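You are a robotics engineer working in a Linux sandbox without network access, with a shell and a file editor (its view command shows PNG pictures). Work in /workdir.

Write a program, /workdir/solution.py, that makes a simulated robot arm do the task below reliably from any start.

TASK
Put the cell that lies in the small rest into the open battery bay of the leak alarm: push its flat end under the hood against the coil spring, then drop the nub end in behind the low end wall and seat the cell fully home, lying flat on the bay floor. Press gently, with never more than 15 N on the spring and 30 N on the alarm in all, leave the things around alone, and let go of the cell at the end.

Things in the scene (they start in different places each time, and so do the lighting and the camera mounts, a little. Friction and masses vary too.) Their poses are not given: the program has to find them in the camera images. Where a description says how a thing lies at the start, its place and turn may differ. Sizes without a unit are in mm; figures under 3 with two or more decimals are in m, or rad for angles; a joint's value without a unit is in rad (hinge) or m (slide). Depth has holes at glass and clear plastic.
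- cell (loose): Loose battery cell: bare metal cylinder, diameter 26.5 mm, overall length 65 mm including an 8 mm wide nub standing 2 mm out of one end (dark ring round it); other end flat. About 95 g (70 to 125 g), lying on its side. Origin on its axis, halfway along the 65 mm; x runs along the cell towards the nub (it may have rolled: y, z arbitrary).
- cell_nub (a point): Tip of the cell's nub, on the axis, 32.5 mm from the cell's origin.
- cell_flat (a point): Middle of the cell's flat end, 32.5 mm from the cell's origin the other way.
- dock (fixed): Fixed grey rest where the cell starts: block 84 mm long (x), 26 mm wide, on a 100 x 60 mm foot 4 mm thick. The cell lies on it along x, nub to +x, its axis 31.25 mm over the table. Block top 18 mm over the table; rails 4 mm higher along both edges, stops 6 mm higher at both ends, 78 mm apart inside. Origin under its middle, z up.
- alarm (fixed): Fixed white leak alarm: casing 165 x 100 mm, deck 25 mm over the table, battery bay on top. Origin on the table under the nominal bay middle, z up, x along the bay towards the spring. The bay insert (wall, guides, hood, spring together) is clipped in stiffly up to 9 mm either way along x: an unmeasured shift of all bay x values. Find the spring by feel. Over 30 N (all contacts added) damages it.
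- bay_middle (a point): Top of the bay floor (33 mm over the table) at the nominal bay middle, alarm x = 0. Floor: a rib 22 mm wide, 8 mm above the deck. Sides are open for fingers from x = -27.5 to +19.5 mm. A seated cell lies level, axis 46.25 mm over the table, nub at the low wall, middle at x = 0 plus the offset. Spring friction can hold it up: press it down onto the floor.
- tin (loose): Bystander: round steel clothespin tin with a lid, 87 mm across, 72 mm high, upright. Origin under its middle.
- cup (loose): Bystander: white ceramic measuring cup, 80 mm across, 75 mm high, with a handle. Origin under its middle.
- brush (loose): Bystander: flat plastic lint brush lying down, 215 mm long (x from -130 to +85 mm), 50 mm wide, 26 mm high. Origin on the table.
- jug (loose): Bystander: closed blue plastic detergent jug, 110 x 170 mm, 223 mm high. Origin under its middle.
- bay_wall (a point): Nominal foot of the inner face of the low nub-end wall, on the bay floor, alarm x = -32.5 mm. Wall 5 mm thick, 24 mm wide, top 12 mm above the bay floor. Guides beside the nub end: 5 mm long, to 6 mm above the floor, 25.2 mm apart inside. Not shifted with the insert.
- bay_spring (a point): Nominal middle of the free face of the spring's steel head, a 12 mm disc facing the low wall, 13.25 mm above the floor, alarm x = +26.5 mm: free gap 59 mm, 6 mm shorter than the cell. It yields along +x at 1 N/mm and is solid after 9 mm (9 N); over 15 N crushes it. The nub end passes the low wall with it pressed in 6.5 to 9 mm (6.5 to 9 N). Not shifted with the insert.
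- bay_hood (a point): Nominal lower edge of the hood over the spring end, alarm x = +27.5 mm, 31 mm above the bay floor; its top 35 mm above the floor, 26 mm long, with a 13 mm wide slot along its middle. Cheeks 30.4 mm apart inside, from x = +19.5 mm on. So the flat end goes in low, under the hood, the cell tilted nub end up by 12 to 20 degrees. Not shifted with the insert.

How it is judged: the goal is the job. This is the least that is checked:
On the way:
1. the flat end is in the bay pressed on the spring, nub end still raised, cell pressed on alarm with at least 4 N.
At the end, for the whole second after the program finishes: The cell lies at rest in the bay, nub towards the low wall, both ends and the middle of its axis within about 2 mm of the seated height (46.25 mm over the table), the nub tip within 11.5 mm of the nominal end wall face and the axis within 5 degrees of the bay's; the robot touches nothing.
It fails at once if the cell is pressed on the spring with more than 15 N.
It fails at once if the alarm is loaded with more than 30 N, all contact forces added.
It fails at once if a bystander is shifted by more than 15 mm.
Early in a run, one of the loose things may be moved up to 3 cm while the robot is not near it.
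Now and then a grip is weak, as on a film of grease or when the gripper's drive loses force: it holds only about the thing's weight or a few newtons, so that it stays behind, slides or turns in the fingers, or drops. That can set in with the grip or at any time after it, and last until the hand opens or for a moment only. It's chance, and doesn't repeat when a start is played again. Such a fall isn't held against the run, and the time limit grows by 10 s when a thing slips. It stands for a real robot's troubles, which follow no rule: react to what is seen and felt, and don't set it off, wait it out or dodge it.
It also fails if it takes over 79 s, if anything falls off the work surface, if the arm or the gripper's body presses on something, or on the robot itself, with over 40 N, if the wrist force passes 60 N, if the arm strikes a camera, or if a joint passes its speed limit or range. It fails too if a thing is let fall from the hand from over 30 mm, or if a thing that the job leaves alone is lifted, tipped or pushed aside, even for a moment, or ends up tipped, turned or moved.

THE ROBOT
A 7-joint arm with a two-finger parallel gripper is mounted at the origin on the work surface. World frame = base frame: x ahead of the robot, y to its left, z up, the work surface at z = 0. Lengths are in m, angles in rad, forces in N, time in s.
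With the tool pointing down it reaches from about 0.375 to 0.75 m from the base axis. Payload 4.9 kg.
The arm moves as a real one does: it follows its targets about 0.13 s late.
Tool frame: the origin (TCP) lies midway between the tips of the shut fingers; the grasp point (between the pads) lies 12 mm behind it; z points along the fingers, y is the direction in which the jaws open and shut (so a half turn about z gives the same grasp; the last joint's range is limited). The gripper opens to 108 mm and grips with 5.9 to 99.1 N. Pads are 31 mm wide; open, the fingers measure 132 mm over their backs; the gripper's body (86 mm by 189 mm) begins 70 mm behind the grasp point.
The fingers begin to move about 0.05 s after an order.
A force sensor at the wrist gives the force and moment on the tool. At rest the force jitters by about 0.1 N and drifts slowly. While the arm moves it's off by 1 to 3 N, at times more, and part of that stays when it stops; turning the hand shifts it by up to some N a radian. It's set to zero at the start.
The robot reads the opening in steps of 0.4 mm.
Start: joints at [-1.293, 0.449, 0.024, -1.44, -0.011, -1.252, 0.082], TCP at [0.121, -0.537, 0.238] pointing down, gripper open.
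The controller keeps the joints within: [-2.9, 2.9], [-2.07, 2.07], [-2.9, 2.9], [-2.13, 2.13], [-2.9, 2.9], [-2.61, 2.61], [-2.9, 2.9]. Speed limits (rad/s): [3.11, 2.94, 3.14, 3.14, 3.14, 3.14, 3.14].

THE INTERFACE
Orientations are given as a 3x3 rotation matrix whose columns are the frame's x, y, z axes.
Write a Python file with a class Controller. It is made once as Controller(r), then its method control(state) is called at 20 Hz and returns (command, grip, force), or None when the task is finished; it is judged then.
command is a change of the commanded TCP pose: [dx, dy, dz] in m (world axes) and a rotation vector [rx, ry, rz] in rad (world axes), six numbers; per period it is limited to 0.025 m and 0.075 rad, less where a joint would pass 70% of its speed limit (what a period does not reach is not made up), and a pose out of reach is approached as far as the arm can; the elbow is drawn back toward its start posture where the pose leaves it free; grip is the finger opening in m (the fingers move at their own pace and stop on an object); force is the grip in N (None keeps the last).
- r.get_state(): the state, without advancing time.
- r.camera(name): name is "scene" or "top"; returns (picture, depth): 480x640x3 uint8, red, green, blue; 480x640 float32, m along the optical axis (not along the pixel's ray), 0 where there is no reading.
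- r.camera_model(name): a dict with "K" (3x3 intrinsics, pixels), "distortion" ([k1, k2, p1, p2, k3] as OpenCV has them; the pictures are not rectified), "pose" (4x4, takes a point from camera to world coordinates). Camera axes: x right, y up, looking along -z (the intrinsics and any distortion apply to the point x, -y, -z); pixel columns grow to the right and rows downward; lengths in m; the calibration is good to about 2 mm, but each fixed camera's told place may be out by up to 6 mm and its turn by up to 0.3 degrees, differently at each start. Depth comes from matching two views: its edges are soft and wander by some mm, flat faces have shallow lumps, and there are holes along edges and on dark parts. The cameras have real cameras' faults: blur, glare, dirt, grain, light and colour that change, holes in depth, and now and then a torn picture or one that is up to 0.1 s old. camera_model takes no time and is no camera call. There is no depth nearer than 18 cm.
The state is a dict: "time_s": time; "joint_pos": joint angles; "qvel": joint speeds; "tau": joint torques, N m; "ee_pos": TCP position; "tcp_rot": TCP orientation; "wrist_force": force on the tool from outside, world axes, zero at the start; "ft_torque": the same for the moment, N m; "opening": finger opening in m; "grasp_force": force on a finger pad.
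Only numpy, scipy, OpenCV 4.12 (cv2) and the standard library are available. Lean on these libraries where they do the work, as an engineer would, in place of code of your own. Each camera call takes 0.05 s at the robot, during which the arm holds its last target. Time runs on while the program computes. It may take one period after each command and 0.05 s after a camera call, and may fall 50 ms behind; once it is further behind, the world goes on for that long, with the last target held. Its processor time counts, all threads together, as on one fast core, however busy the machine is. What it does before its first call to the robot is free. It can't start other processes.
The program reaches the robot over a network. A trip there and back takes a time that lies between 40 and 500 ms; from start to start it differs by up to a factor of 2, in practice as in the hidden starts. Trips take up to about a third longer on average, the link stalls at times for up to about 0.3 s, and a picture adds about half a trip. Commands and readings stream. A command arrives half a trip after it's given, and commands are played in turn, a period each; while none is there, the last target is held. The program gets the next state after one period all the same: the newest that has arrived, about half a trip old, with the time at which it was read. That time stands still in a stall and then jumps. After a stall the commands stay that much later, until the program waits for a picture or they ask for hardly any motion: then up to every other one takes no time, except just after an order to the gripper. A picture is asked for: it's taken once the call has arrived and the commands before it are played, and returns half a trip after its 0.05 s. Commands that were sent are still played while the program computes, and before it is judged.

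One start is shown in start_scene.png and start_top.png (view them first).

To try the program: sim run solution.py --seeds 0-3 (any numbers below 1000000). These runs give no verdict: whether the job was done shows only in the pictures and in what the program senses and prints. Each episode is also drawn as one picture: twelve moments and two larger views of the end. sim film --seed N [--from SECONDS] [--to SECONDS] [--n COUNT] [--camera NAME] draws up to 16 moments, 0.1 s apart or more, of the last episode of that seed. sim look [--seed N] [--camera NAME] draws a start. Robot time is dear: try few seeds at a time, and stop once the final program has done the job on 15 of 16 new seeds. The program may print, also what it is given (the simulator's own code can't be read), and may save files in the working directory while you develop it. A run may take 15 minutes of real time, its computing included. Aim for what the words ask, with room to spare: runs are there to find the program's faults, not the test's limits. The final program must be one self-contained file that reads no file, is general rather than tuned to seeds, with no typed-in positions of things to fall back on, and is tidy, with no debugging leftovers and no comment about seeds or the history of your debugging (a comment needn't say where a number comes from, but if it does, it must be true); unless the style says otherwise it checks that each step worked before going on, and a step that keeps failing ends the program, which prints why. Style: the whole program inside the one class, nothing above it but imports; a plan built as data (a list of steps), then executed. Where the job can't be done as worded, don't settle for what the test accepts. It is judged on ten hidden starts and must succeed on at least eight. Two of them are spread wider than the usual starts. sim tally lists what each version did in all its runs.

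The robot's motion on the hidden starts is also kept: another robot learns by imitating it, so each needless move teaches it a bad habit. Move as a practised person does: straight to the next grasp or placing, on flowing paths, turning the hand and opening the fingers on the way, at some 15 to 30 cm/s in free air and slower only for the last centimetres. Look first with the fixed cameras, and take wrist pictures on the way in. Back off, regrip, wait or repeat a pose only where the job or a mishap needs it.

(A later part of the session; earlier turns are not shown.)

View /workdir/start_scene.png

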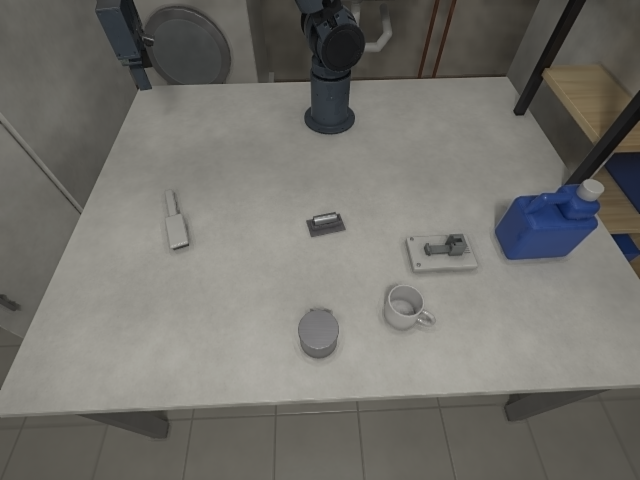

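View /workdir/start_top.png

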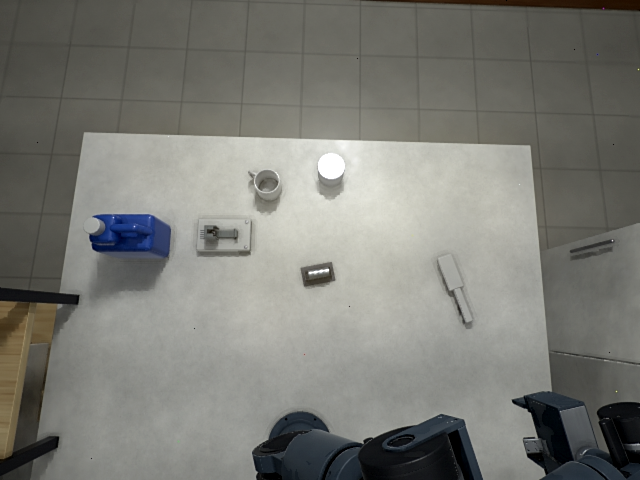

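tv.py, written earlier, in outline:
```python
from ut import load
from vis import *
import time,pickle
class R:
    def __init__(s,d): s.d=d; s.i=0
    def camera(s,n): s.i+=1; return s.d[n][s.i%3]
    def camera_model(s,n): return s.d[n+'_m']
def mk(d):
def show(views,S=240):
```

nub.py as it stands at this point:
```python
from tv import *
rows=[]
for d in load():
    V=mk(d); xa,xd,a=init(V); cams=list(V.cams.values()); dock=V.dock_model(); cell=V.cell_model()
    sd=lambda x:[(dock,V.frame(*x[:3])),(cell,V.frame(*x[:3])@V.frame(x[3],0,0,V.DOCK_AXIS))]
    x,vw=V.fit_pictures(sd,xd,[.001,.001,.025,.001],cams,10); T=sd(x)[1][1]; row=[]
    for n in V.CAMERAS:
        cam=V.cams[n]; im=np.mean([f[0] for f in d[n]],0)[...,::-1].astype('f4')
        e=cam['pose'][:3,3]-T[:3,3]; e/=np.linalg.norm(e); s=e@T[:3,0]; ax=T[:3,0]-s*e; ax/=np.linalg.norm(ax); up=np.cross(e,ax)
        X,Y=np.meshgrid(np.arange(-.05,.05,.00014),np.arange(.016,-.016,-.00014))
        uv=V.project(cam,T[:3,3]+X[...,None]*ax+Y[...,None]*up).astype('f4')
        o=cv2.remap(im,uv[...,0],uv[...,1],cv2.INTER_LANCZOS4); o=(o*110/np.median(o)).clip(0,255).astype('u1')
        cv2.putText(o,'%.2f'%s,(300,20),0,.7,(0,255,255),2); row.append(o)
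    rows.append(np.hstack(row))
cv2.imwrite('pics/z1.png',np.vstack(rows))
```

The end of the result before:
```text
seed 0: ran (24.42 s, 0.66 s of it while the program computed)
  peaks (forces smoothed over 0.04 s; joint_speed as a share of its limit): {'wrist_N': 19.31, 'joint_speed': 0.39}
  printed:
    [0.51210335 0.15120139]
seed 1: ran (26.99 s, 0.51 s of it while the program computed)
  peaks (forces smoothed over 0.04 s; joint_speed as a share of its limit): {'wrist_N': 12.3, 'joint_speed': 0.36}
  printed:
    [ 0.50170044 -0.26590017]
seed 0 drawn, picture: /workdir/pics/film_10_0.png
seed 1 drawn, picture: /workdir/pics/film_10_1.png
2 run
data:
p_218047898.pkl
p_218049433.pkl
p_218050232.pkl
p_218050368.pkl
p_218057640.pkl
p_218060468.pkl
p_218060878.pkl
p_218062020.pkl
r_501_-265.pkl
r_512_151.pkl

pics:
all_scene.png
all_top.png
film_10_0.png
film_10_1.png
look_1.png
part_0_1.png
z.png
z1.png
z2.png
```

```bash
cd /workdir; cat > pl.py <<'E'
import pickle,sys,numpy as np,cv2
from scipy.spatial.transform import Rotation as Ro
def plot(f,t0=0,t1=99,out='pics/z1.png'):
    d=pickle.load(open(f,'rb')); B=d['bay']; L=[l for l in d['log'] if t0<=l[1]['time_s']<=t1]
    t=np.array([l[1]['time_s'] for l in L]); R=B[:3,:3]
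    g=lambda k:np.array([l[1][k] for l in L])
    P=(g('ee_pos')-B[:3,3])@R*1000; C=(np.array([l[2][:3,3] for l in L])-B[:3,3])@R*1000
    re=np.array([Ro.from_matrix(l[1]['tcp_rot']@l[2][:3,:3].T).as_rotvec() for l in L])@R
    pan=[('F',(g('wrist_force')@R)),('M',g('ft_torque')@R),('pos',P.clip(-40,40)),('pos-cmd',(P-C).clip(-3,3)),('rot err deg',np.degrees(re).clip(-1,1)),('open,gf',np.c_[g('opening')*1000,g('grasp_force')].clip(0,70))]
    W,H=1600,250; im=np.full((H*len(pan),W,3),255,'u1'); X=60+(t-t[0])/(t[-1]-t[0])*(W-70)
    for k,(n,Y) in enumerate(pan):
        lo,hi=Y.min(),Y.max()+1e-6; y=lambda v:(k*H+H-15-(v-lo)/(hi-lo)*(H-35))
        st=10**np.floor(np.log10((hi-lo)/2.5)); st*=1 if (hi-lo)/st<12 else 2
        for v in np.arange(np.ceil(lo/st)*st,hi,st):
            cv2.line(im,(60,int(y(v))),(W,int(y(v))),(225,)*3); cv2.putText(im,'%.3g'%round(v,6),(2,int(y(v))+4),0,.4,(0,0,0))
        for j in range(Y.shape[1]): cv2.polylines(im,[np.c_[X,y(Y[:,j])].astype('i4')],0,[(0,0,220),(0,160,0),(220,0,0)][j],1,cv2.LINE_AA)
        cv2.putText(im,n,(70,k*H+28),0,.6,(0,0,0))
    for i in range(len(L)):
        if i==0 or L[i][0]!=L[i-1][0]: cv2.line(im,(int(X[i]),0),(int(X[i]),im.shape[0]),(170,)*3); cv2.putText(im,'%s %.1f'%(L[i][0],t[i]),(int(X[i])+2,12+H+(i%3)*12),0,.42,(0,0,0))
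    cv2.imwrite(out,im)
if __name__=='__main__': plot(sys.argv[1],*map(float,sys.argv[2:4]),*sys.argv[4:])
E
python3 pl.py data/r_512_151.pkl 0 99; python3 pl.py data/r_501_-265.pkl 0 99 pics/z2.png
```

View /workdir/pics/film_10_0.png

View /workdir/pics/z1.png

View /workdir/pics/z2.png

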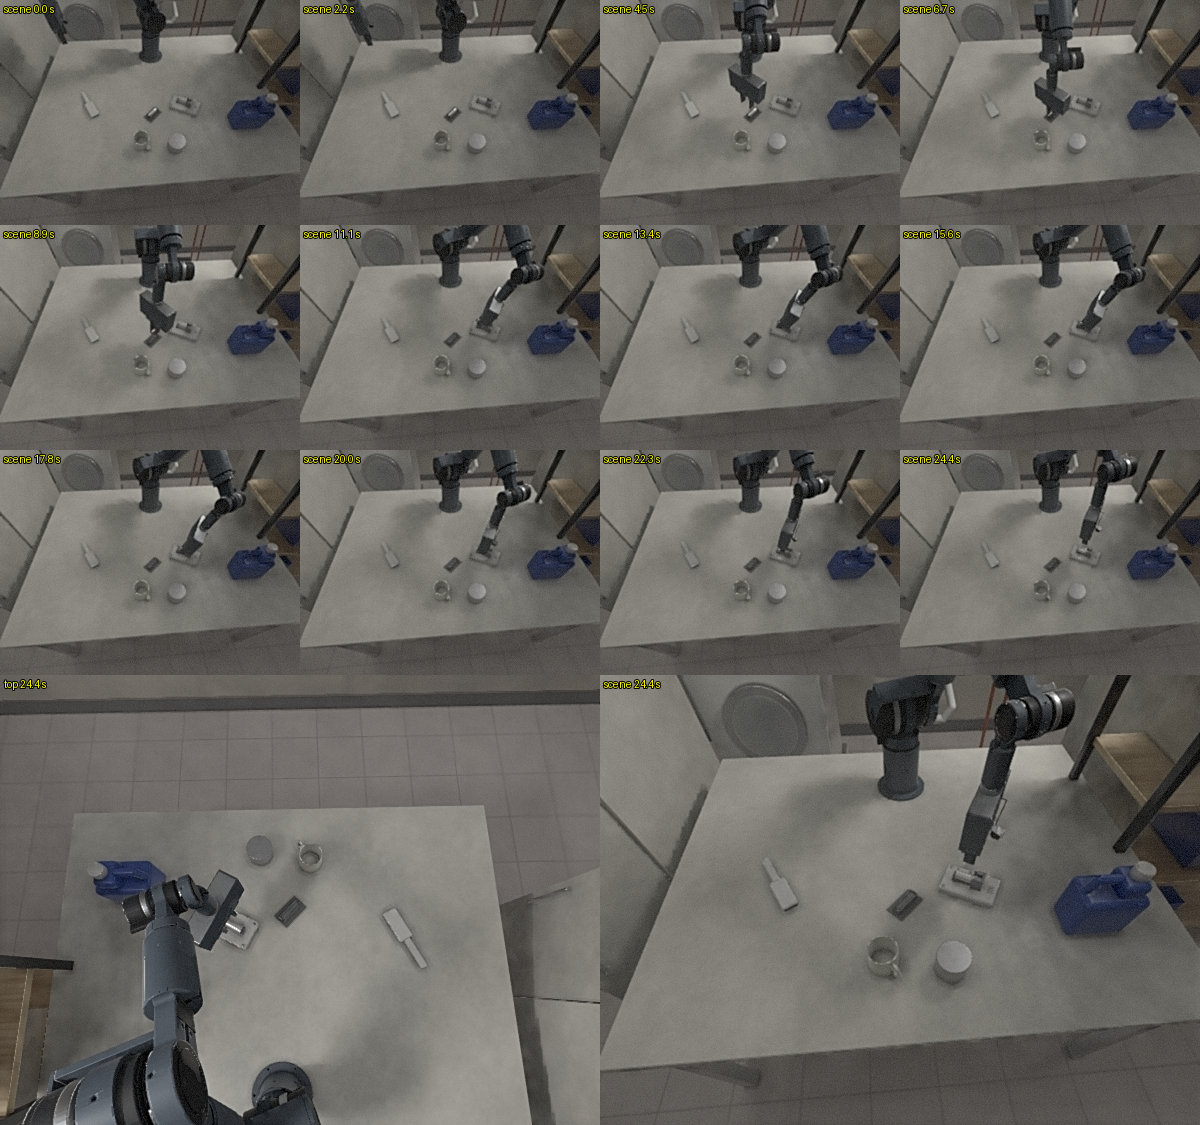

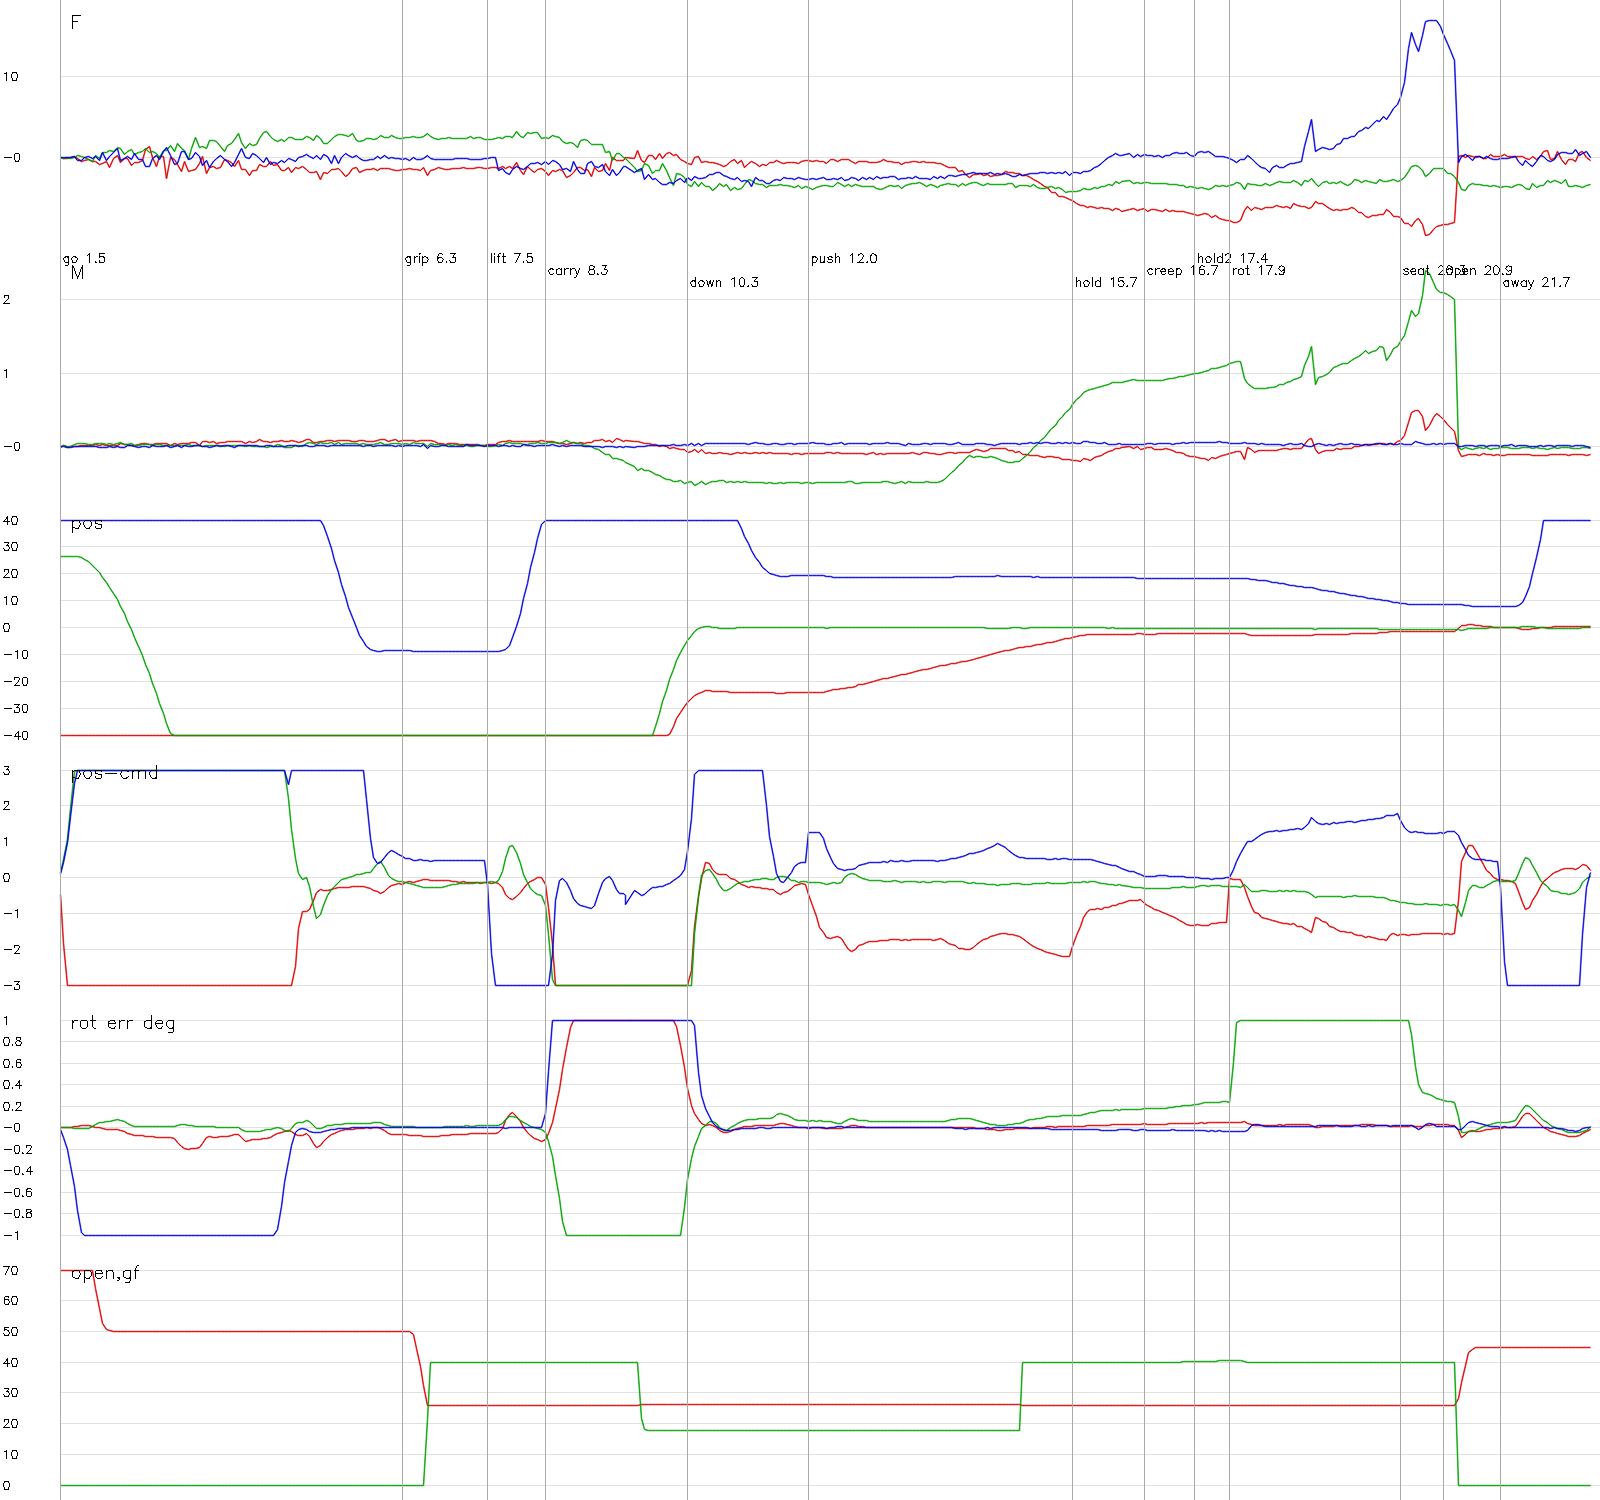

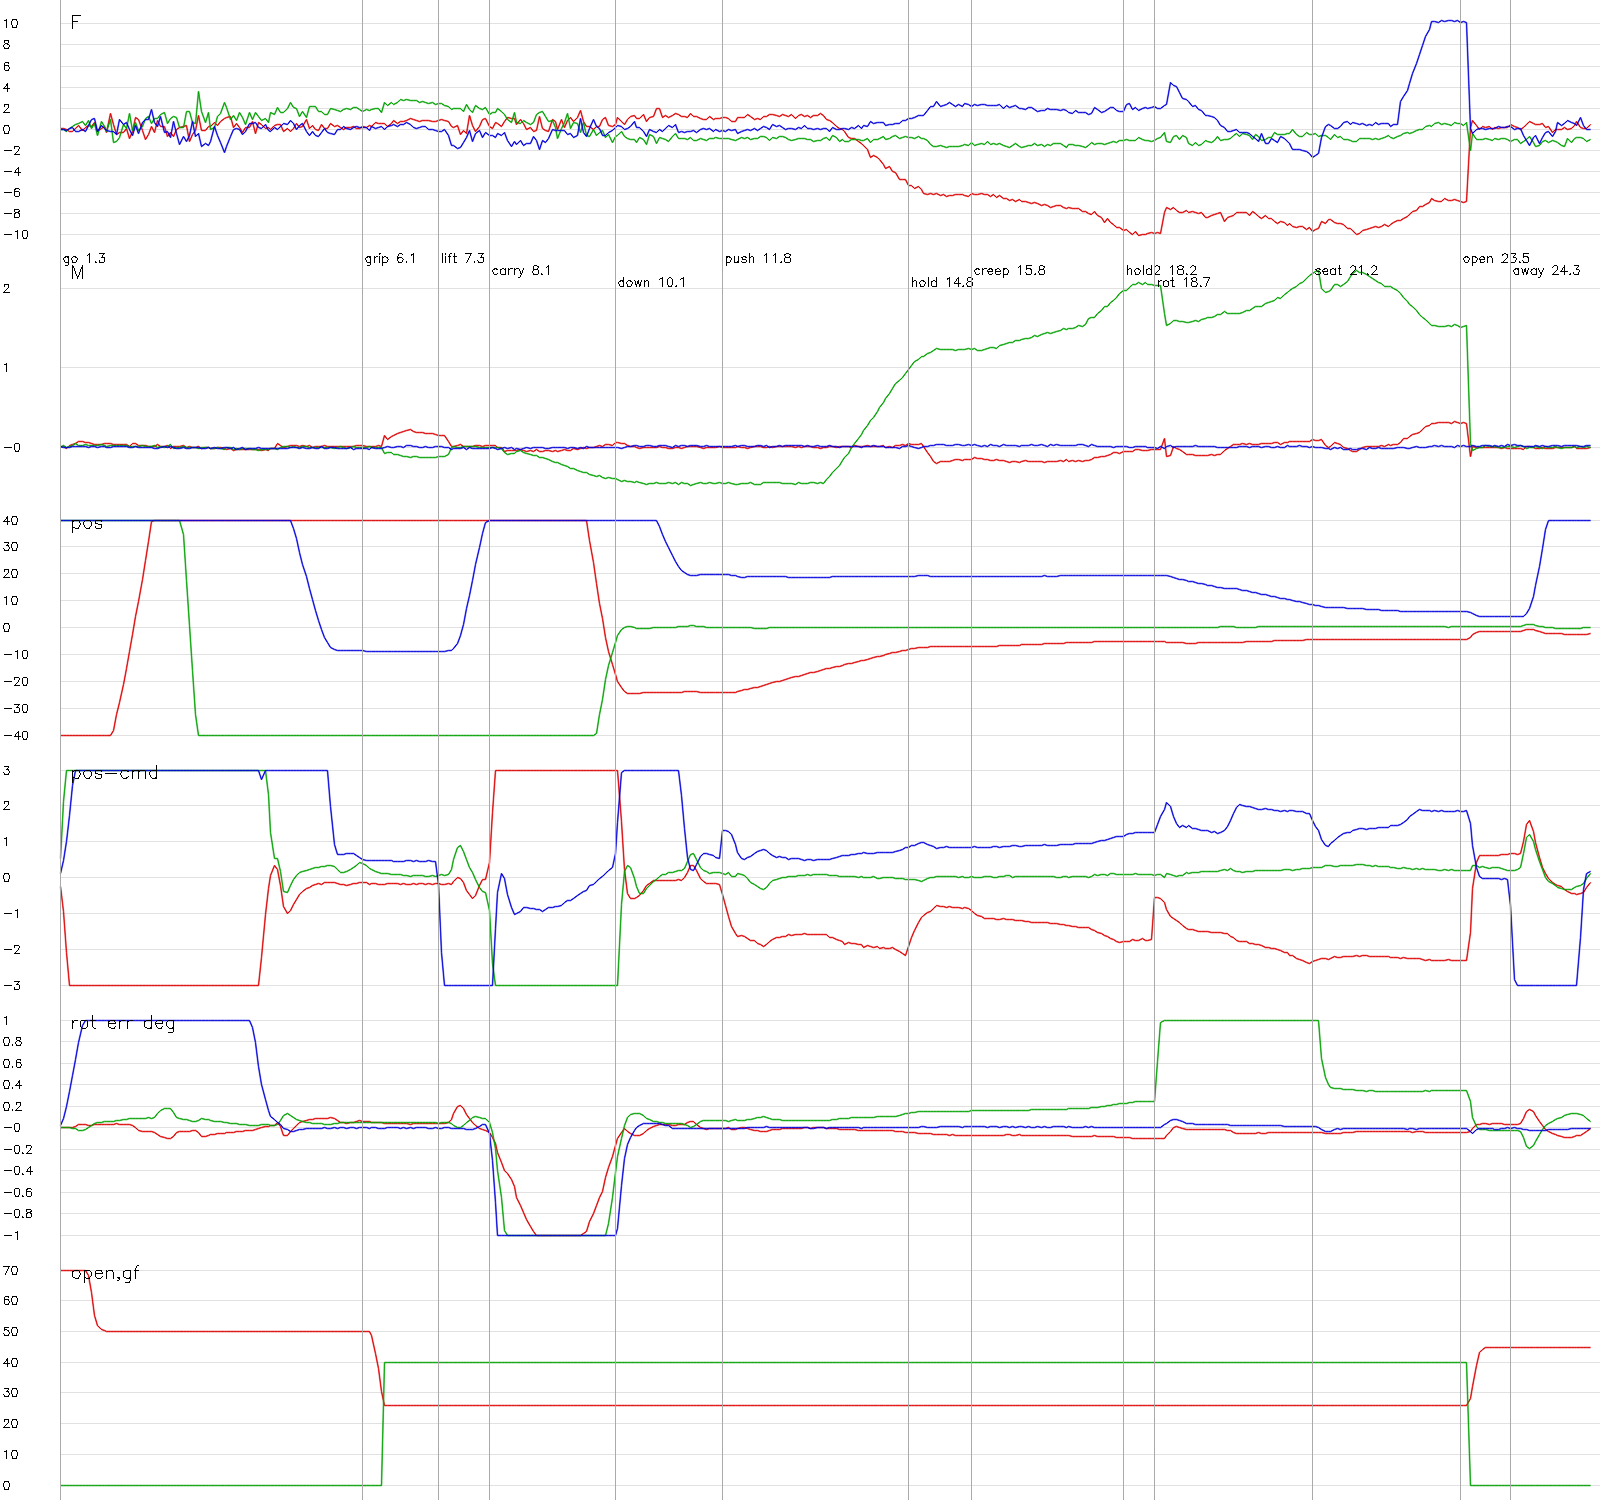

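```bash
cd /workdir; cat > an.py <<'E'
import pickle,numpy as np
np.set_printoptions(suppress=True,linewidth=200,precision=2)
H=np.diag([-1,1,-1,1.]); H[:3,3]=[-.0375,0,-.0075]
for f in('r_501_-265','r_512_151'):
  d=pickle.load(open(f'data/{f}.pkl','rb'));B=d['bay'];L=d['log']
  i0=[i for i,l in enumerate(L) if l[0]=='push'][0]
  F0=np.mean([l[1]['wrist_force'] for l in L[i0-8:i0]],0);M0=np.mean([l[1]['ft_torque'] for l in L[i0-8:i0]],0)@B[:3,:3]
  print(f,M0, [round(l[1]['time_s'],3) for l in L[100:130]])
  for i,(tag,st,X,g) in enumerate(L):
    if i<i0+20 or i%(3 if f[3]=='0' else 4) or tag=='away': continue
    T=np.eye(4);T[:3,:3]=st['tcp_rot'];T[:3,3]=st['ee_pos'];C=np.linalg.inv(B)@T@np.linalg.inv(H);Cc=np.linalg.inv(B)@X@np.linalg.inv(H)
    th=np.arctan2(C[0,2],C[0,0]); p=C[:3,3]*1000
    M=st['ft_torque']@B[:3,:3]-M0*[1,np.sin(th)/np.sin(np.radians(18)),1]
    print('%6s th %5.1f c %5.2f cmdx %5.2f clr %5.2f y %5.2f'%(tag,np.degrees(th),p[0]+(19.25-p[2])*np.tan(th)-26.5,(Cc[0,3]-C[0,3])*1000,p[2]-13.25*np.cos(th),p[1]),(st['wrist_force']-F0)@B[:3,:3],M/.24,'%.1f'%(st['opening']*1000))
E
python3 an.py
```

```bash
cd /workdir; sim film --seed 1 --from 7.9 --to 25.5 --n 4 --camera scene; sim film --seed 1 --from 0.1 --to 3 --n 4 --camera top
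```

```text
r_501_-265 [-0.   -0.46  0.01] [6.333, 6.375, 6.433, 6.483, 6.525, 6.583, 6.625, 6.675, 6.733, 6.783, 6.825, 6.883, 6.933, 6.983, 7.033, 7.075, 7.125, 7.175, 7.233, 7.283, 7.333, 7.375, 7.433, 7.483, 7.533, 7.575, 7.633, 7.675, 7.725, 7.783]
  push th  18.1 c -5.88 cmdx  1.60 clr  1.67 y  0.02 [ 0.16 -0.04  0.16] [0.02 0.01 0.03] 25.9
  push th  18.1 c -4.98 cmdx  1.60 clr  1.68 y  0.06 [0.24 0.02 0.29] [0.01 0.04 0.03] 25.9
  push th  18.1 c -4.06 cmdx  1.59 clr  1.67 y  0.08 [ 0.29 -0.    0.18] [ 0.01 -0.01  0.04] 25.9
  push th  18.1 c -3.16 cmdx  1.59 clr  1.66 y  0.09 [ 0.31 -0.12  0.17] [-0.03 -0.02  0.02] 25.9
  push th  18.1 c -2.27 cmdx  1.60 clr  1.67 y  0.08 [-0.13  0.15  0.15] [-0.02  0.21  0.01] 25.9
  push th  18.1 c -1.52 cmdx  1.73 clr  1.73 y  0.05 [-0.8   0.13  0.05] [-0.01  0.78  0.01] 25.9
  push th  18.1 c -0.77 cmdx  1.87 clr  1.77 y  0.02 [-1.21 -0.17  0.13] [ 0.02  1.37 -0.  ] 25.9
  push th  18.1 c  0.13 cmdx  1.86 clr  1.79 y  0.02 [-1.87 -0.01  0.19] [ 0.07  2.09 -0.02] 25.9
  push th  18.1 c  0.92 cmdx  1.96 clr  1.83 y -0.00 [-2.6  -0.14  0.47] [ 0.02  2.77 -0.03] 25.9
  push th  18.1 c  1.82 cmdx  1.96 clr  1.82 y  0.01 [-3.5  -0.02  0.63] [0.05 3.48 0.02] 25.9
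  push th  18.1 c  2.72 cmdx  1.95 clr  1.83 y -0.01 [-4.4   0.28  0.74] [ 0.07  4.27 -0.02] 25.9
  push th  18.1 c  3.61 cmdx  1.96 clr  1.85 y -0.00 [-5.06  0.23  0.58] [-0.01  5.01 -0.06] 25.9
  push th  18.1 c  4.33 cmdx  2.12 clr  1.91 y -0.04 [-5.75  0.16  0.93] [ 0.14  5.6  -0.03] 25.9
  hold th  18.1 c  5.04 cmdx  1.68 clr  2.01 y -0.07 [-6.38  0.14  1.15] [ 0.14  6.21 -0.02] 25.9
  hold th  18.2 c  5.56 cmdx  1.14 clr  2.09 y -0.10 [-6.72  0.1   1.41] [ 0.18  6.72 -0.07] 25.9
  hold th  18.2 c  5.78 cmdx  0.95 clr  2.00 y -0.01 [-7.13 -0.47  2.22] [-0.5   6.91  0.06] 25.9
  hold th  18.1 c  5.93 cmdx  0.81 clr  1.95 y  0.03 [-7.33 -0.63  2.27] [-0.78  7.05  0.08] 25.9
  hold th  18.1 c  5.91 cmdx  0.83 clr  1.95 y  0.02 [-7.27 -0.73  2.66] [-0.74  7.05  0.06] 25.9
  hold th  18.2 c  5.89 cmdx  0.85 clr  1.96 y  0.01 [-7.23 -0.66  2.45] [-0.67  7.06  0.07] 25.9
  hold th  18.2 c  5.88 cmdx  0.86 clr  1.95 y  0.01 [-7.36 -0.57  2.43] [-0.66  7.12  0.08] 25.9
 creep th  18.2 c  5.86 cmdx  1.07 clr  1.95 y  0.01 [-7.24 -0.55  2.33] [-0.6   7.01  0.05] 25.9
 creep th  18.2 c  5.95 cmdx  1.15 clr  1.95 y  0.04 [-7.18 -0.22  2.32] [-0.65  7.12  0.02] 25.9
 creep th  18.2 c  6.10 cmdx  1.18 clr  1.96 y  0.01 [-7.46 -0.48  2.38] [-0.67  7.14  0.04] 25.9
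 creep th  18.2 c  6.29 cmdx  1.17 clr  1.97 y  0.05 [-7.56 -0.74  2.34] [-0.75  7.4   0.07] 25.9
 creep th  18.2 c  6.41 cmdx  1.22 clr  2.00 y  0.02 [-7.88 -0.45  2.33] [-0.76  7.52  0.04] 25.9
 creep th  18.2 c  6.58 cmdx  1.23 clr  2.00 y  0.02 [-7.91 -0.7   1.98] [-0.71  7.65  0.05] 25.9
 creep th  18.2 c  6.74 cmdx  1.26 clr  1.99 y  0.03 [-7.95 -0.42  2.01] [-0.73  7.78  0.03] 25.9
 creep th  18.2 c  6.88 cmdx  1.28 clr  2.01 y  0.02 [-8.18 -0.68  1.89] [-0.79  7.92  0.04] 25.9
 creep th  18.2 c  7.04 cmdx  1.31 clr  2.01 y  0.03 [-8.38 -0.44  1.94] [-0.73  7.98  0.03] 25.9
 creep th  18.2 c  7.19 cmdx  1.33 clr  2.01 y  0.02 [-8.47 -0.58  2.  ] [-0.77  8.18  0.04] 25.9
 creep th  18.2 c  7.32 cmdx  1.38 clr  2.03 y  0.01 [-8.54 -0.49  1.57] [-0.72  8.17  0.02] 25.9
 creep th  18.2 c  7.47 cmdx  1.41 clr  2.03 y  0.03 [-8.78 -0.7   1.65] [-0.73  8.29  0.09] 25.9
 creep th  18.2 c  7.58 cmdx  1.48 clr  2.04 y  0.02 [-9.13 -0.33  1.56] [-0.67  8.76  0.08] 25.9
 creep th  18.2 c  7.64 cmdx  1.58 clr  2.11 y  0.07 [-9.38 -0.38  1.72] [-0.51  9.14  0.01] 25.9
 creep th  18.2 c  7.67 cmdx  1.71 clr  2.16 y  0.10 [-9.81 -0.31  2.18] [-0.4   9.57 -0.01] 25.9
 creep th  18.2 c  7.71 cmdx  1.84 clr  2.22 y  0.07 [-10.32  -0.12   1.79] [-0.33 10.03 -0.01] 25.9
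 hold2 th  18.2 c  7.72 cmdx  1.80 clr  2.29 y  0.08 [-10.77  -0.09   2.55] [-0.24 10.34 -0.04] 25.9
 hold2 th  18.2 c  7.75 cmdx  1.76 clr  2.33 y  0.07 [-11.04   0.14   1.87] [-0.15 10.61 -0.03] 25.9
 hold2 th  18.2 c  7.74 cmdx  1.77 clr  2.31 y  0.08 [-10.87  -0.15   2.02] [-0.17 10.49 -0.05] 25.9
   rot th  18.2 c  7.74 cmdx  0.62 clr  2.32 y  0.08 [-10.84   0.11   2.03] [-0.14 10.44 -0.09] 25.9
   rot th  18.2 c  7.48 cmdx  1.00 clr  2.32 y  0.13 [-8.45 -0.18  2.41] [-0.5   8.32  0.01] 25.9
   rot th  17.3 c  7.43 cmdx  1.31 clr  1.57 y  0.09 [-8.73  0.36  4.17] [-0.05  8.49 -0.01] 25.9
   rot th  16.2 c  7.28 cmdx  1.50 clr  1.43 y  0.15 [-8.75  0.17  2.94] [-0.38  8.27  0.01] 25.9
   rot th  15.1 c  7.26 cmdx  1.53 clr  1.39 y  0.16 [-8.93 -0.31  2.36] [-0.47  8.26  0.03] 25.9
   rot th  14.0 c  7.27 cmdx  1.54 clr  1.32 y  0.19 [-9.35 -0.16  1.44] [-0.44  8.26 -0.01] 25.9
   rot th  13.0 c  7.28 cmdx  1.55 clr  1.26 y  0.18 [-9.08 -0.12  1.25] [-0.45  8.28  0.01] 25.9
   rot th  11.8 c  7.28 cmdx  1.55 clr  1.30 y  0.23 [-9.77 -0.04  0.24] [-0.2   8.42 -0.07] 25.9
   rot th  10.8 c  7.10 cmdx  1.65 clr  1.77 y  0.21 [-9.19  0.37 -0.02] [ 0.15  8.18 -0.05] 25.9
   rot th   9.7 c  7.00 cmdx  1.73 clr  1.97 y  0.15 [-8.89  0.57 -0.24] [ 0.21  8.11 -0.01] 25.9
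   rot th   8.6 c  7.02 cmdx  1.75 clr  1.90 y  0.17 [-8.82  0.01 -0.57] [ 0.15  8.23 -0.03] 25.9
   rot th   7.5 c  7.02 cmdx  1.79 clr  1.84 y  0.20 [-9.5  -0.1  -0.33] [ 0.19  8.24 -0.05] 25.9
   rot th   6.4 c  7.00 cmdx  1.84 clr  1.82 y  0.21 [-9.44  0.16 -0.82] [ 0.21  8.37 -0.04] 25.9
   rot th   5.3 c  7.01 cmdx  1.87 clr  1.76 y  0.22 [-9.75  0.45 -0.58] [ 0.16  8.42 -0.05] 25.9
   rot th   4.3 c  6.95 cmdx  1.97 clr  1.75 y  0.23 [-9.94  0.51 -1.23] [ 0.32  8.71 -0.03] 25.9
   rot th   3.2 c  6.90 cmdx  2.05 clr  1.70 y  0.23 [-10.23   0.27  -1.83] [0.29 8.94 0.03] 25.9
   rot th   2.0 c  6.82 cmdx  2.16 clr  1.65 y  0.27 [-10.3    0.42  -2.21] [ 0.28  9.23 -0.06] 25.9
  seat th   1.0 c  6.76 cmdx  2.15 clr  1.61 y  0.30 [-10.47   0.21  -2.24] [ 0.36  9.43 -0.06] 25.9
  seat th   0.4 c  6.62 cmdx  2.24 clr  1.33 y  0.31 [-9.61  0.17  0.56] [-0.    8.26 -0.13] 25.9
  seat th   0.4 c  6.68 cmdx  2.17 clr  1.36 y  0.31 [-9.99  0.16  0.16] [ 0.17  8.62 -0.12] 25.9
  seat th   0.4 c  6.70 cmdx  2.16 clr  1.26 y  0.34 [-10.43   0.     0.78] [-0.06  8.74 -0.14] 25.9
  seat th   0.3 c  6.73 cmdx  2.13 clr  1.11 y  0.36 [-10.99  -0.19   0.63] [-0.23  9.37 -0.17] 25.9
  seat th   0.3 c  6.74 cmdx  2.12 clr  0.89 y  0.33 [-10.47   0.03   0.45] [ 0.02  9.11 -0.16] 25.9
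  seat th   0.3 c  6.71 cmdx  2.15 clr  0.68 y  0.33 [-10.2    0.04   0.7 ] [ 0.02  8.82 -0.14] 25.9
  seat th   0.3 c  6.70 cmdx  2.16 clr  0.45 y  0.32 [-10.02   0.18   0.68] [ 0.04  8.51 -0.11] 25.9
  seat th   0.3 c  6.68 cmdx  2.18 clr  0.27 y  0.26 [-9.83  0.08  0.54] [ 0.15  8.36 -0.12] 25.9
  seat th   0.3 c  6.67 cmdx  2.20 clr  0.13 y  0.28 [-9.46  0.58  3.16] [ 0.46  7.92 -0.06] 25.9
  seat th   0.3 c  6.65 cmdx  2.22 clr  0.11 y  0.22 [-8.84  0.6   5.35] [ 0.68  7.42 -0.07] 25.9
  seat th   0.3 c  6.62 cmdx  2.24 clr  0.06 y  0.24 [-8.34  0.94  8.04] [ 0.93  6.87 -0.06] 25.9
  seat th   0.3 c  6.60 cmdx  2.26 clr  0.03 y  0.22 [-7.62  1.2  10.34] [ 1.24  6.42 -0.  ] 25.9
  seat th   0.3 c  6.58 cmdx  2.28 clr  0.04 y  0.21 [-7.88  1.39 10.36] [1.32 6.38 0.04] 25.9
  seat th   0.3 c  6.60 cmdx  2.27 clr  0.02 y  0.21 [-7.79  1.31 10.39] [1.25 6.4  0.  ] 25.9
  open th   0.3 c  6.59 cmdx  2.27 clr  0.03 y  0.21 [-7.84  1.49 10.24] [ 1.27  6.35 -0.  ] 25.9
  open th   0.2 c  7.35 cmdx  1.51 clr -0.25 y  0.19 [-0.86 -1.05  0.14] [-0.49  0.19 -0.03] 28.1
  open th  -0.0 c  9.43 cmdx -0.60 clr -1.55 y  0.26 [-1.05  0.01  0.13] [-0.02 -0.02 -0.  ] 43.1
  open th  -0.0 c  9.44 cmdx -0.62 clr -1.62 y  0.25 [-0.73 -0.02  0.17] [-0.04  0.02  0.05] 44.9
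  open th  -0.0 c  9.44 cmdx -0.61 clr -1.61 y  0.27 [-0.93  0.    0.33] [ 0.01 -0.    0.02] 44.9
  open th  -0.0 c  9.48 cmdx -0.65 clr -1.63 y  0.19 [-0.88  0.01  0.36] [-0.07  0.    0.1 ] 44.9
r_512_151 [-0.09 -0.49  0.04] [6.517, 6.567, 6.617, 6.667, 6.717, 6.767, 6.817, 6.867, 6.917, 6.967, 7.017, 7.067, 7.117, 7.167, 7.217, 7.267, 7.317, 7.367, 7.417, 7.467, 7.517, 7.567, 7.617, 7.667, 7.717, 7.767, 7.817, 7.867, 7.917, 7.967]
  push th  18.1 c -5.71 cmdx  1.76 clr  1.59 y -0.10 [ 0.1  -0.04  0.12] [0.01 0.09 0.06] 26.3
  push th  18.1 c -4.51 cmdx  1.75 clr  1.64 y -0.14 [-0.24 -0.28  0.05] [ 0.01  0.08 -0.02] 26.3
  push th  18.1 c -3.29 cmdx  1.72 clr  1.63 y -0.11 [0.15 0.39 0.21] [ 0.    0.02 -0.02] 26.3
  push th  18.1 c -2.09 cmdx  1.73 clr  1.63 y -0.13 [-0.08  0.23 -0.05] [-0.01  0.02 -0.03] 26.3
  push th  18.1 c -0.92 cmdx  1.75 clr  1.65 y -0.13 [-0.39  0.26  0.05] [-0.01  0.21  0.03] 26.3
  push th  18.1 c  0.02 cmdx  1.99 clr  1.71 y -0.13 [-1.13 -0.05  0.36] [0.04 0.96 0.05] 26.3
  push th  18.1 c  1.22 cmdx  1.95 clr  1.83 y -0.14 [-1.5   0.46  0.76] [ 0.17  1.44 -0.03] 26.3
  push th  18.0 c  2.63 cmdx  1.69 clr  1.98 y -0.20 [-1.48  0.37  0.62] [ 0.15  1.44 -0.04] 26.3
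  push th  18.0 c  3.91 cmdx  1.57 clr  2.08 y -0.20 [-1.56  0.21  0.54] [ 0.3   1.28 -0.  ] 26.3
  push th  18.0 c  5.16 cmdx  1.62 clr  1.79 y -0.17 [-1.44 -0.12  0.25] [ 0.07  1.19 -0.01] 26.3
  push th  18.1 c  6.13 cmdx  1.88 clr  1.69 y -0.19 [-1.92 -0.08  0.57] [-0.1   1.77  0.09] 25.9
  push th  18.1 c  7.15 cmdx  2.07 clr  1.67 y -0.18 [-2.98 -0.26  0.74] [-0.22  2.6   0.05] 25.9
  push th  18.1 c  8.25 cmdx  2.18 clr  1.65 y -0.17 [-4.2  -0.11  0.73] [-0.24  3.53  0.07] 25.9
  hold th  18.1 c  9.40 cmdx  1.94 clr  1.65 y -0.16 [-4.64 -0.63  0.76] [-0.39  4.44  0.08] 25.9
  hold th  18.1 c 10.38 cmdx  0.97 clr  1.63 y -0.14 [-5.61 -0.35  0.88] [-0.34  5.24  0.15] 25.9
  hold th  18.2 c 10.49 cmdx  0.89 clr  1.53 y -0.17 [-5.58 -0.04  1.89] [-0.11  5.48  0.03] 25.9
  hold th  18.2 c 10.63 cmdx  0.79 clr  1.42 y -0.23 [-5.7   0.54  3.05] [ 0.26  5.72 -0.03] 25.9
  hold th  18.2 c 10.81 cmdx  0.66 clr  1.28 y -0.27 [-5.81  0.69  3.12] [ 0.41  5.82 -0.06] 25.9
 creep th  18.2 c 10.84 cmdx  0.74 clr  1.13 y -0.31 [-5.73  0.5   3.  ] [ 0.28  5.83 -0.06] 25.9
 creep th  18.2 c 10.86 cmdx  0.95 clr  1.14 y -0.33 [-5.93  0.4   2.82] [0.2  5.84 0.  ] 25.9
 creep th  18.2 c 10.96 cmdx  1.11 clr  1.11 y -0.28 [-5.95  0.19  3.08] [ 0.17  5.93 -0.02] 25.9
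 creep th  18.2 c 11.00 cmdx  1.32 clr  1.09 y -0.29 [-6.2  -0.15  3.17] [-0.1   6.13  0.04] 25.9
 hold2 th  18.2 c 11.04 cmdx  1.35 clr  1.03 y -0.24 [-6.37 -0.16  3.33] [-0.31  6.29  0.05] 25.9
 hold2 th  18.2 c 11.10 cmdx  1.30 clr  1.02 y -0.24 [-6.54  0.14  2.74] [-0.26  6.48  0.08] 25.9
   rot th  18.2 c 11.14 cmdx  0.05 clr  1.05 y -0.27 [-7.11  0.16  2.46] [0.   6.78 0.02] 25.9
   rot th  18.2 c 10.96 cmdx  0.40 clr  1.05 y -0.23 [-5.94 -0.33  2.34] [-0.34  5.95  0.07] 25.9
   rot th  17.4 c 10.29 cmdx  1.15 clr  0.96 y -0.36 [-5.64  0.05  1.65] [ 0.17  5.27 -0.02] 25.9
   rot th  15.9 c 10.08 cmdx  1.30 clr  1.09 y -0.38 [-5.57  0.28  1.38] [ 0.17  5.18 -0.01] 25.9
   rot th  14.4 c 10.02 cmdx  1.35 clr  1.10 y -0.37 [-5.44  0.41  1.6 ] [ 0.3   5.3  -0.04] 25.9
   rot th  13.0 c  9.98 cmdx  1.38 clr  1.11 y -0.38 [-5.41  0.15  2.13] [0.27 5.48 0.01] 25.9
   rot th  11.5 c 10.23 cmdx  1.08 clr  1.35 y -0.55 [-4.77  0.36  3.34] [ 0.22  4.85 -0.02] 25.9
   rot th  10.0 c 10.07 cmdx  1.29 clr  1.23 y -0.52 [-5.65  0.34  3.62] [ 0.16  5.38 -0.04] 25.9
   rot th   8.6 c  9.97 cmdx  1.40 clr  1.26 y -0.54 [-5.76  0.29  4.9 ] [ 0.26  5.72 -0.03] 25.9
   rot th   7.1 c  9.92 cmdx  1.47 clr  1.28 y -0.51 [-6.19  0.73  5.83] [ 0.38  5.92 -0.04] 25.9
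   rot th   5.6 c  9.91 cmdx  1.50 clr  1.33 y -0.53 [-6.49  0.51  6.67] [ 0.51  6.06 -0.03] 25.9
   rot th   4.2 c  9.89 cmdx  1.55 clr  1.43 y -0.59 [-5.85  0.63  7.28] [ 0.53  5.38 -0.03] 25.9
  seat th   2.7 c 10.04 cmdx  1.38 clr  1.53 y -0.68 [-6.82  0.71  9.99] [0.73 6.26 0.01] 25.9
  seat th   1.3 c  9.78 cmdx  1.52 clr  2.11 y -0.76 [-7.17  2.6  16.5 ] [2.46 7.53 0.1 ] 25.9
  seat th   1.0 c  9.77 cmdx  1.52 clr  2.22 y -0.73 [-8.89  1.56 19.47] [ 1.6   9.94 -0.06] 25.9
  open th   1.0 c  9.72 cmdx  1.56 clr  2.28 y -0.76 [-7.66  2.16 17.77] [ 1.93  8.84 -0.01] 25.9
  open th   0.8 c 10.62 cmdx  0.64 clr  2.31 y -0.92 [0.76 0.42 1.97] [ 0.18  0.06 -0.16] 28.1
  open th   0.7 c 12.15 cmdx -0.88 clr  1.75 y -0.19 [0.75 0.33 2.25] [-0.03 -0.05 -0.12] 44.2
  open th   0.8 c 11.48 cmdx -0.21 clr  1.66 y -0.20 [0.48 0.1  2.73] [-0.03  0.02 -0.14] 44.9
```

```text
picture: /workdir/pics/part_1_1.png
picture: /workdir/pics/part_2_1.png
```

```bash
cd /workdir; cat > hand.py <<'E'
from tv import *
im=np.full((700,1400,3),255,'u1')
for d in load()[:6]:
    V=mk(d); st=d['st']
    for n,col in(('top',(200,0,0)),('scene',(0,0,200))):
        P=V.cloud(V.cams[n]).reshape(-1,3); P=P[np.isfinite(P[:,0])]; Q=(P-st['ee_pos'])@st['tcp_rot']*1000
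        Q=Q[(abs(Q[:,0])<170)&(abs(Q[:,1])<170)&(Q[:,2]<15)&(Q[:,2]>-330)]
        for k in(0,1): im[(660+2*Q[:,2]).astype(int),(350+700*k+2*Q[:,k]).astype(int)]=col
for k in(0,1):
  for v in range(-150,151,50): cv2.line(im,(350+700*k+2*v,0),(350+700*k+2*v,700),(200,)*3);cv2.putText(im,str(v),(350+700*k+2*v,695),0,.4,(0,0,0))
for v in range(0,330,50): cv2.line(im,(0,660-2*v),(1400,660-2*v),(200,)*3);cv2.putText(im,str(v),(0,660-2*v),0,.4,(0,0,0))
cv2.imwrite('pics/z1.png',im)
for f in('r_501_-265','r_512_151'):
  L=pickle.load(open(f'data/{f}.pkl','rb'))['log']
  for i in(0,100,250):
    st=L[i][1];print(st['joint_pos'],np.arctan2(*st['tcp_rot'][1::-1,0])-np.arctan2(*st['ee_pos'][1::-1]),np.hypot(*st['ee_pos'][:2]))
E
python3 hand.py | grep -v cal
```

View /workdir/pics/z1.png

View /workdir/pics/part_1_1.png

```text
[-1.29  0.45  0.02 -1.44 -0.01 -1.25  0.08] -9.542943721241315e-06 0.549760302871466
[ 0.14  0.84  0.09 -1.38 -0.08 -0.93  2.13] -2.0150650475917065 0.6422745226022207
[-0.14  0.67 -0.22 -1.85 -0.22 -0.43  1.  ] -0.6135297597912337 0.5787779907483034
[-1.29  0.45  0.02 -1.44 -0.01 -1.25  0.08] -3.96722111659642e-05 0.5497772446139114
[-0.06  0.72  0.09 -1.63 -0.09 -0.8   0.86] -0.7211599044826461 0.5752384905853317
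[ 0.52  0.8  -0.09 -1.49 -0.13 -1.12  2.58] -2.323181871510353 0.5246828898853159
```

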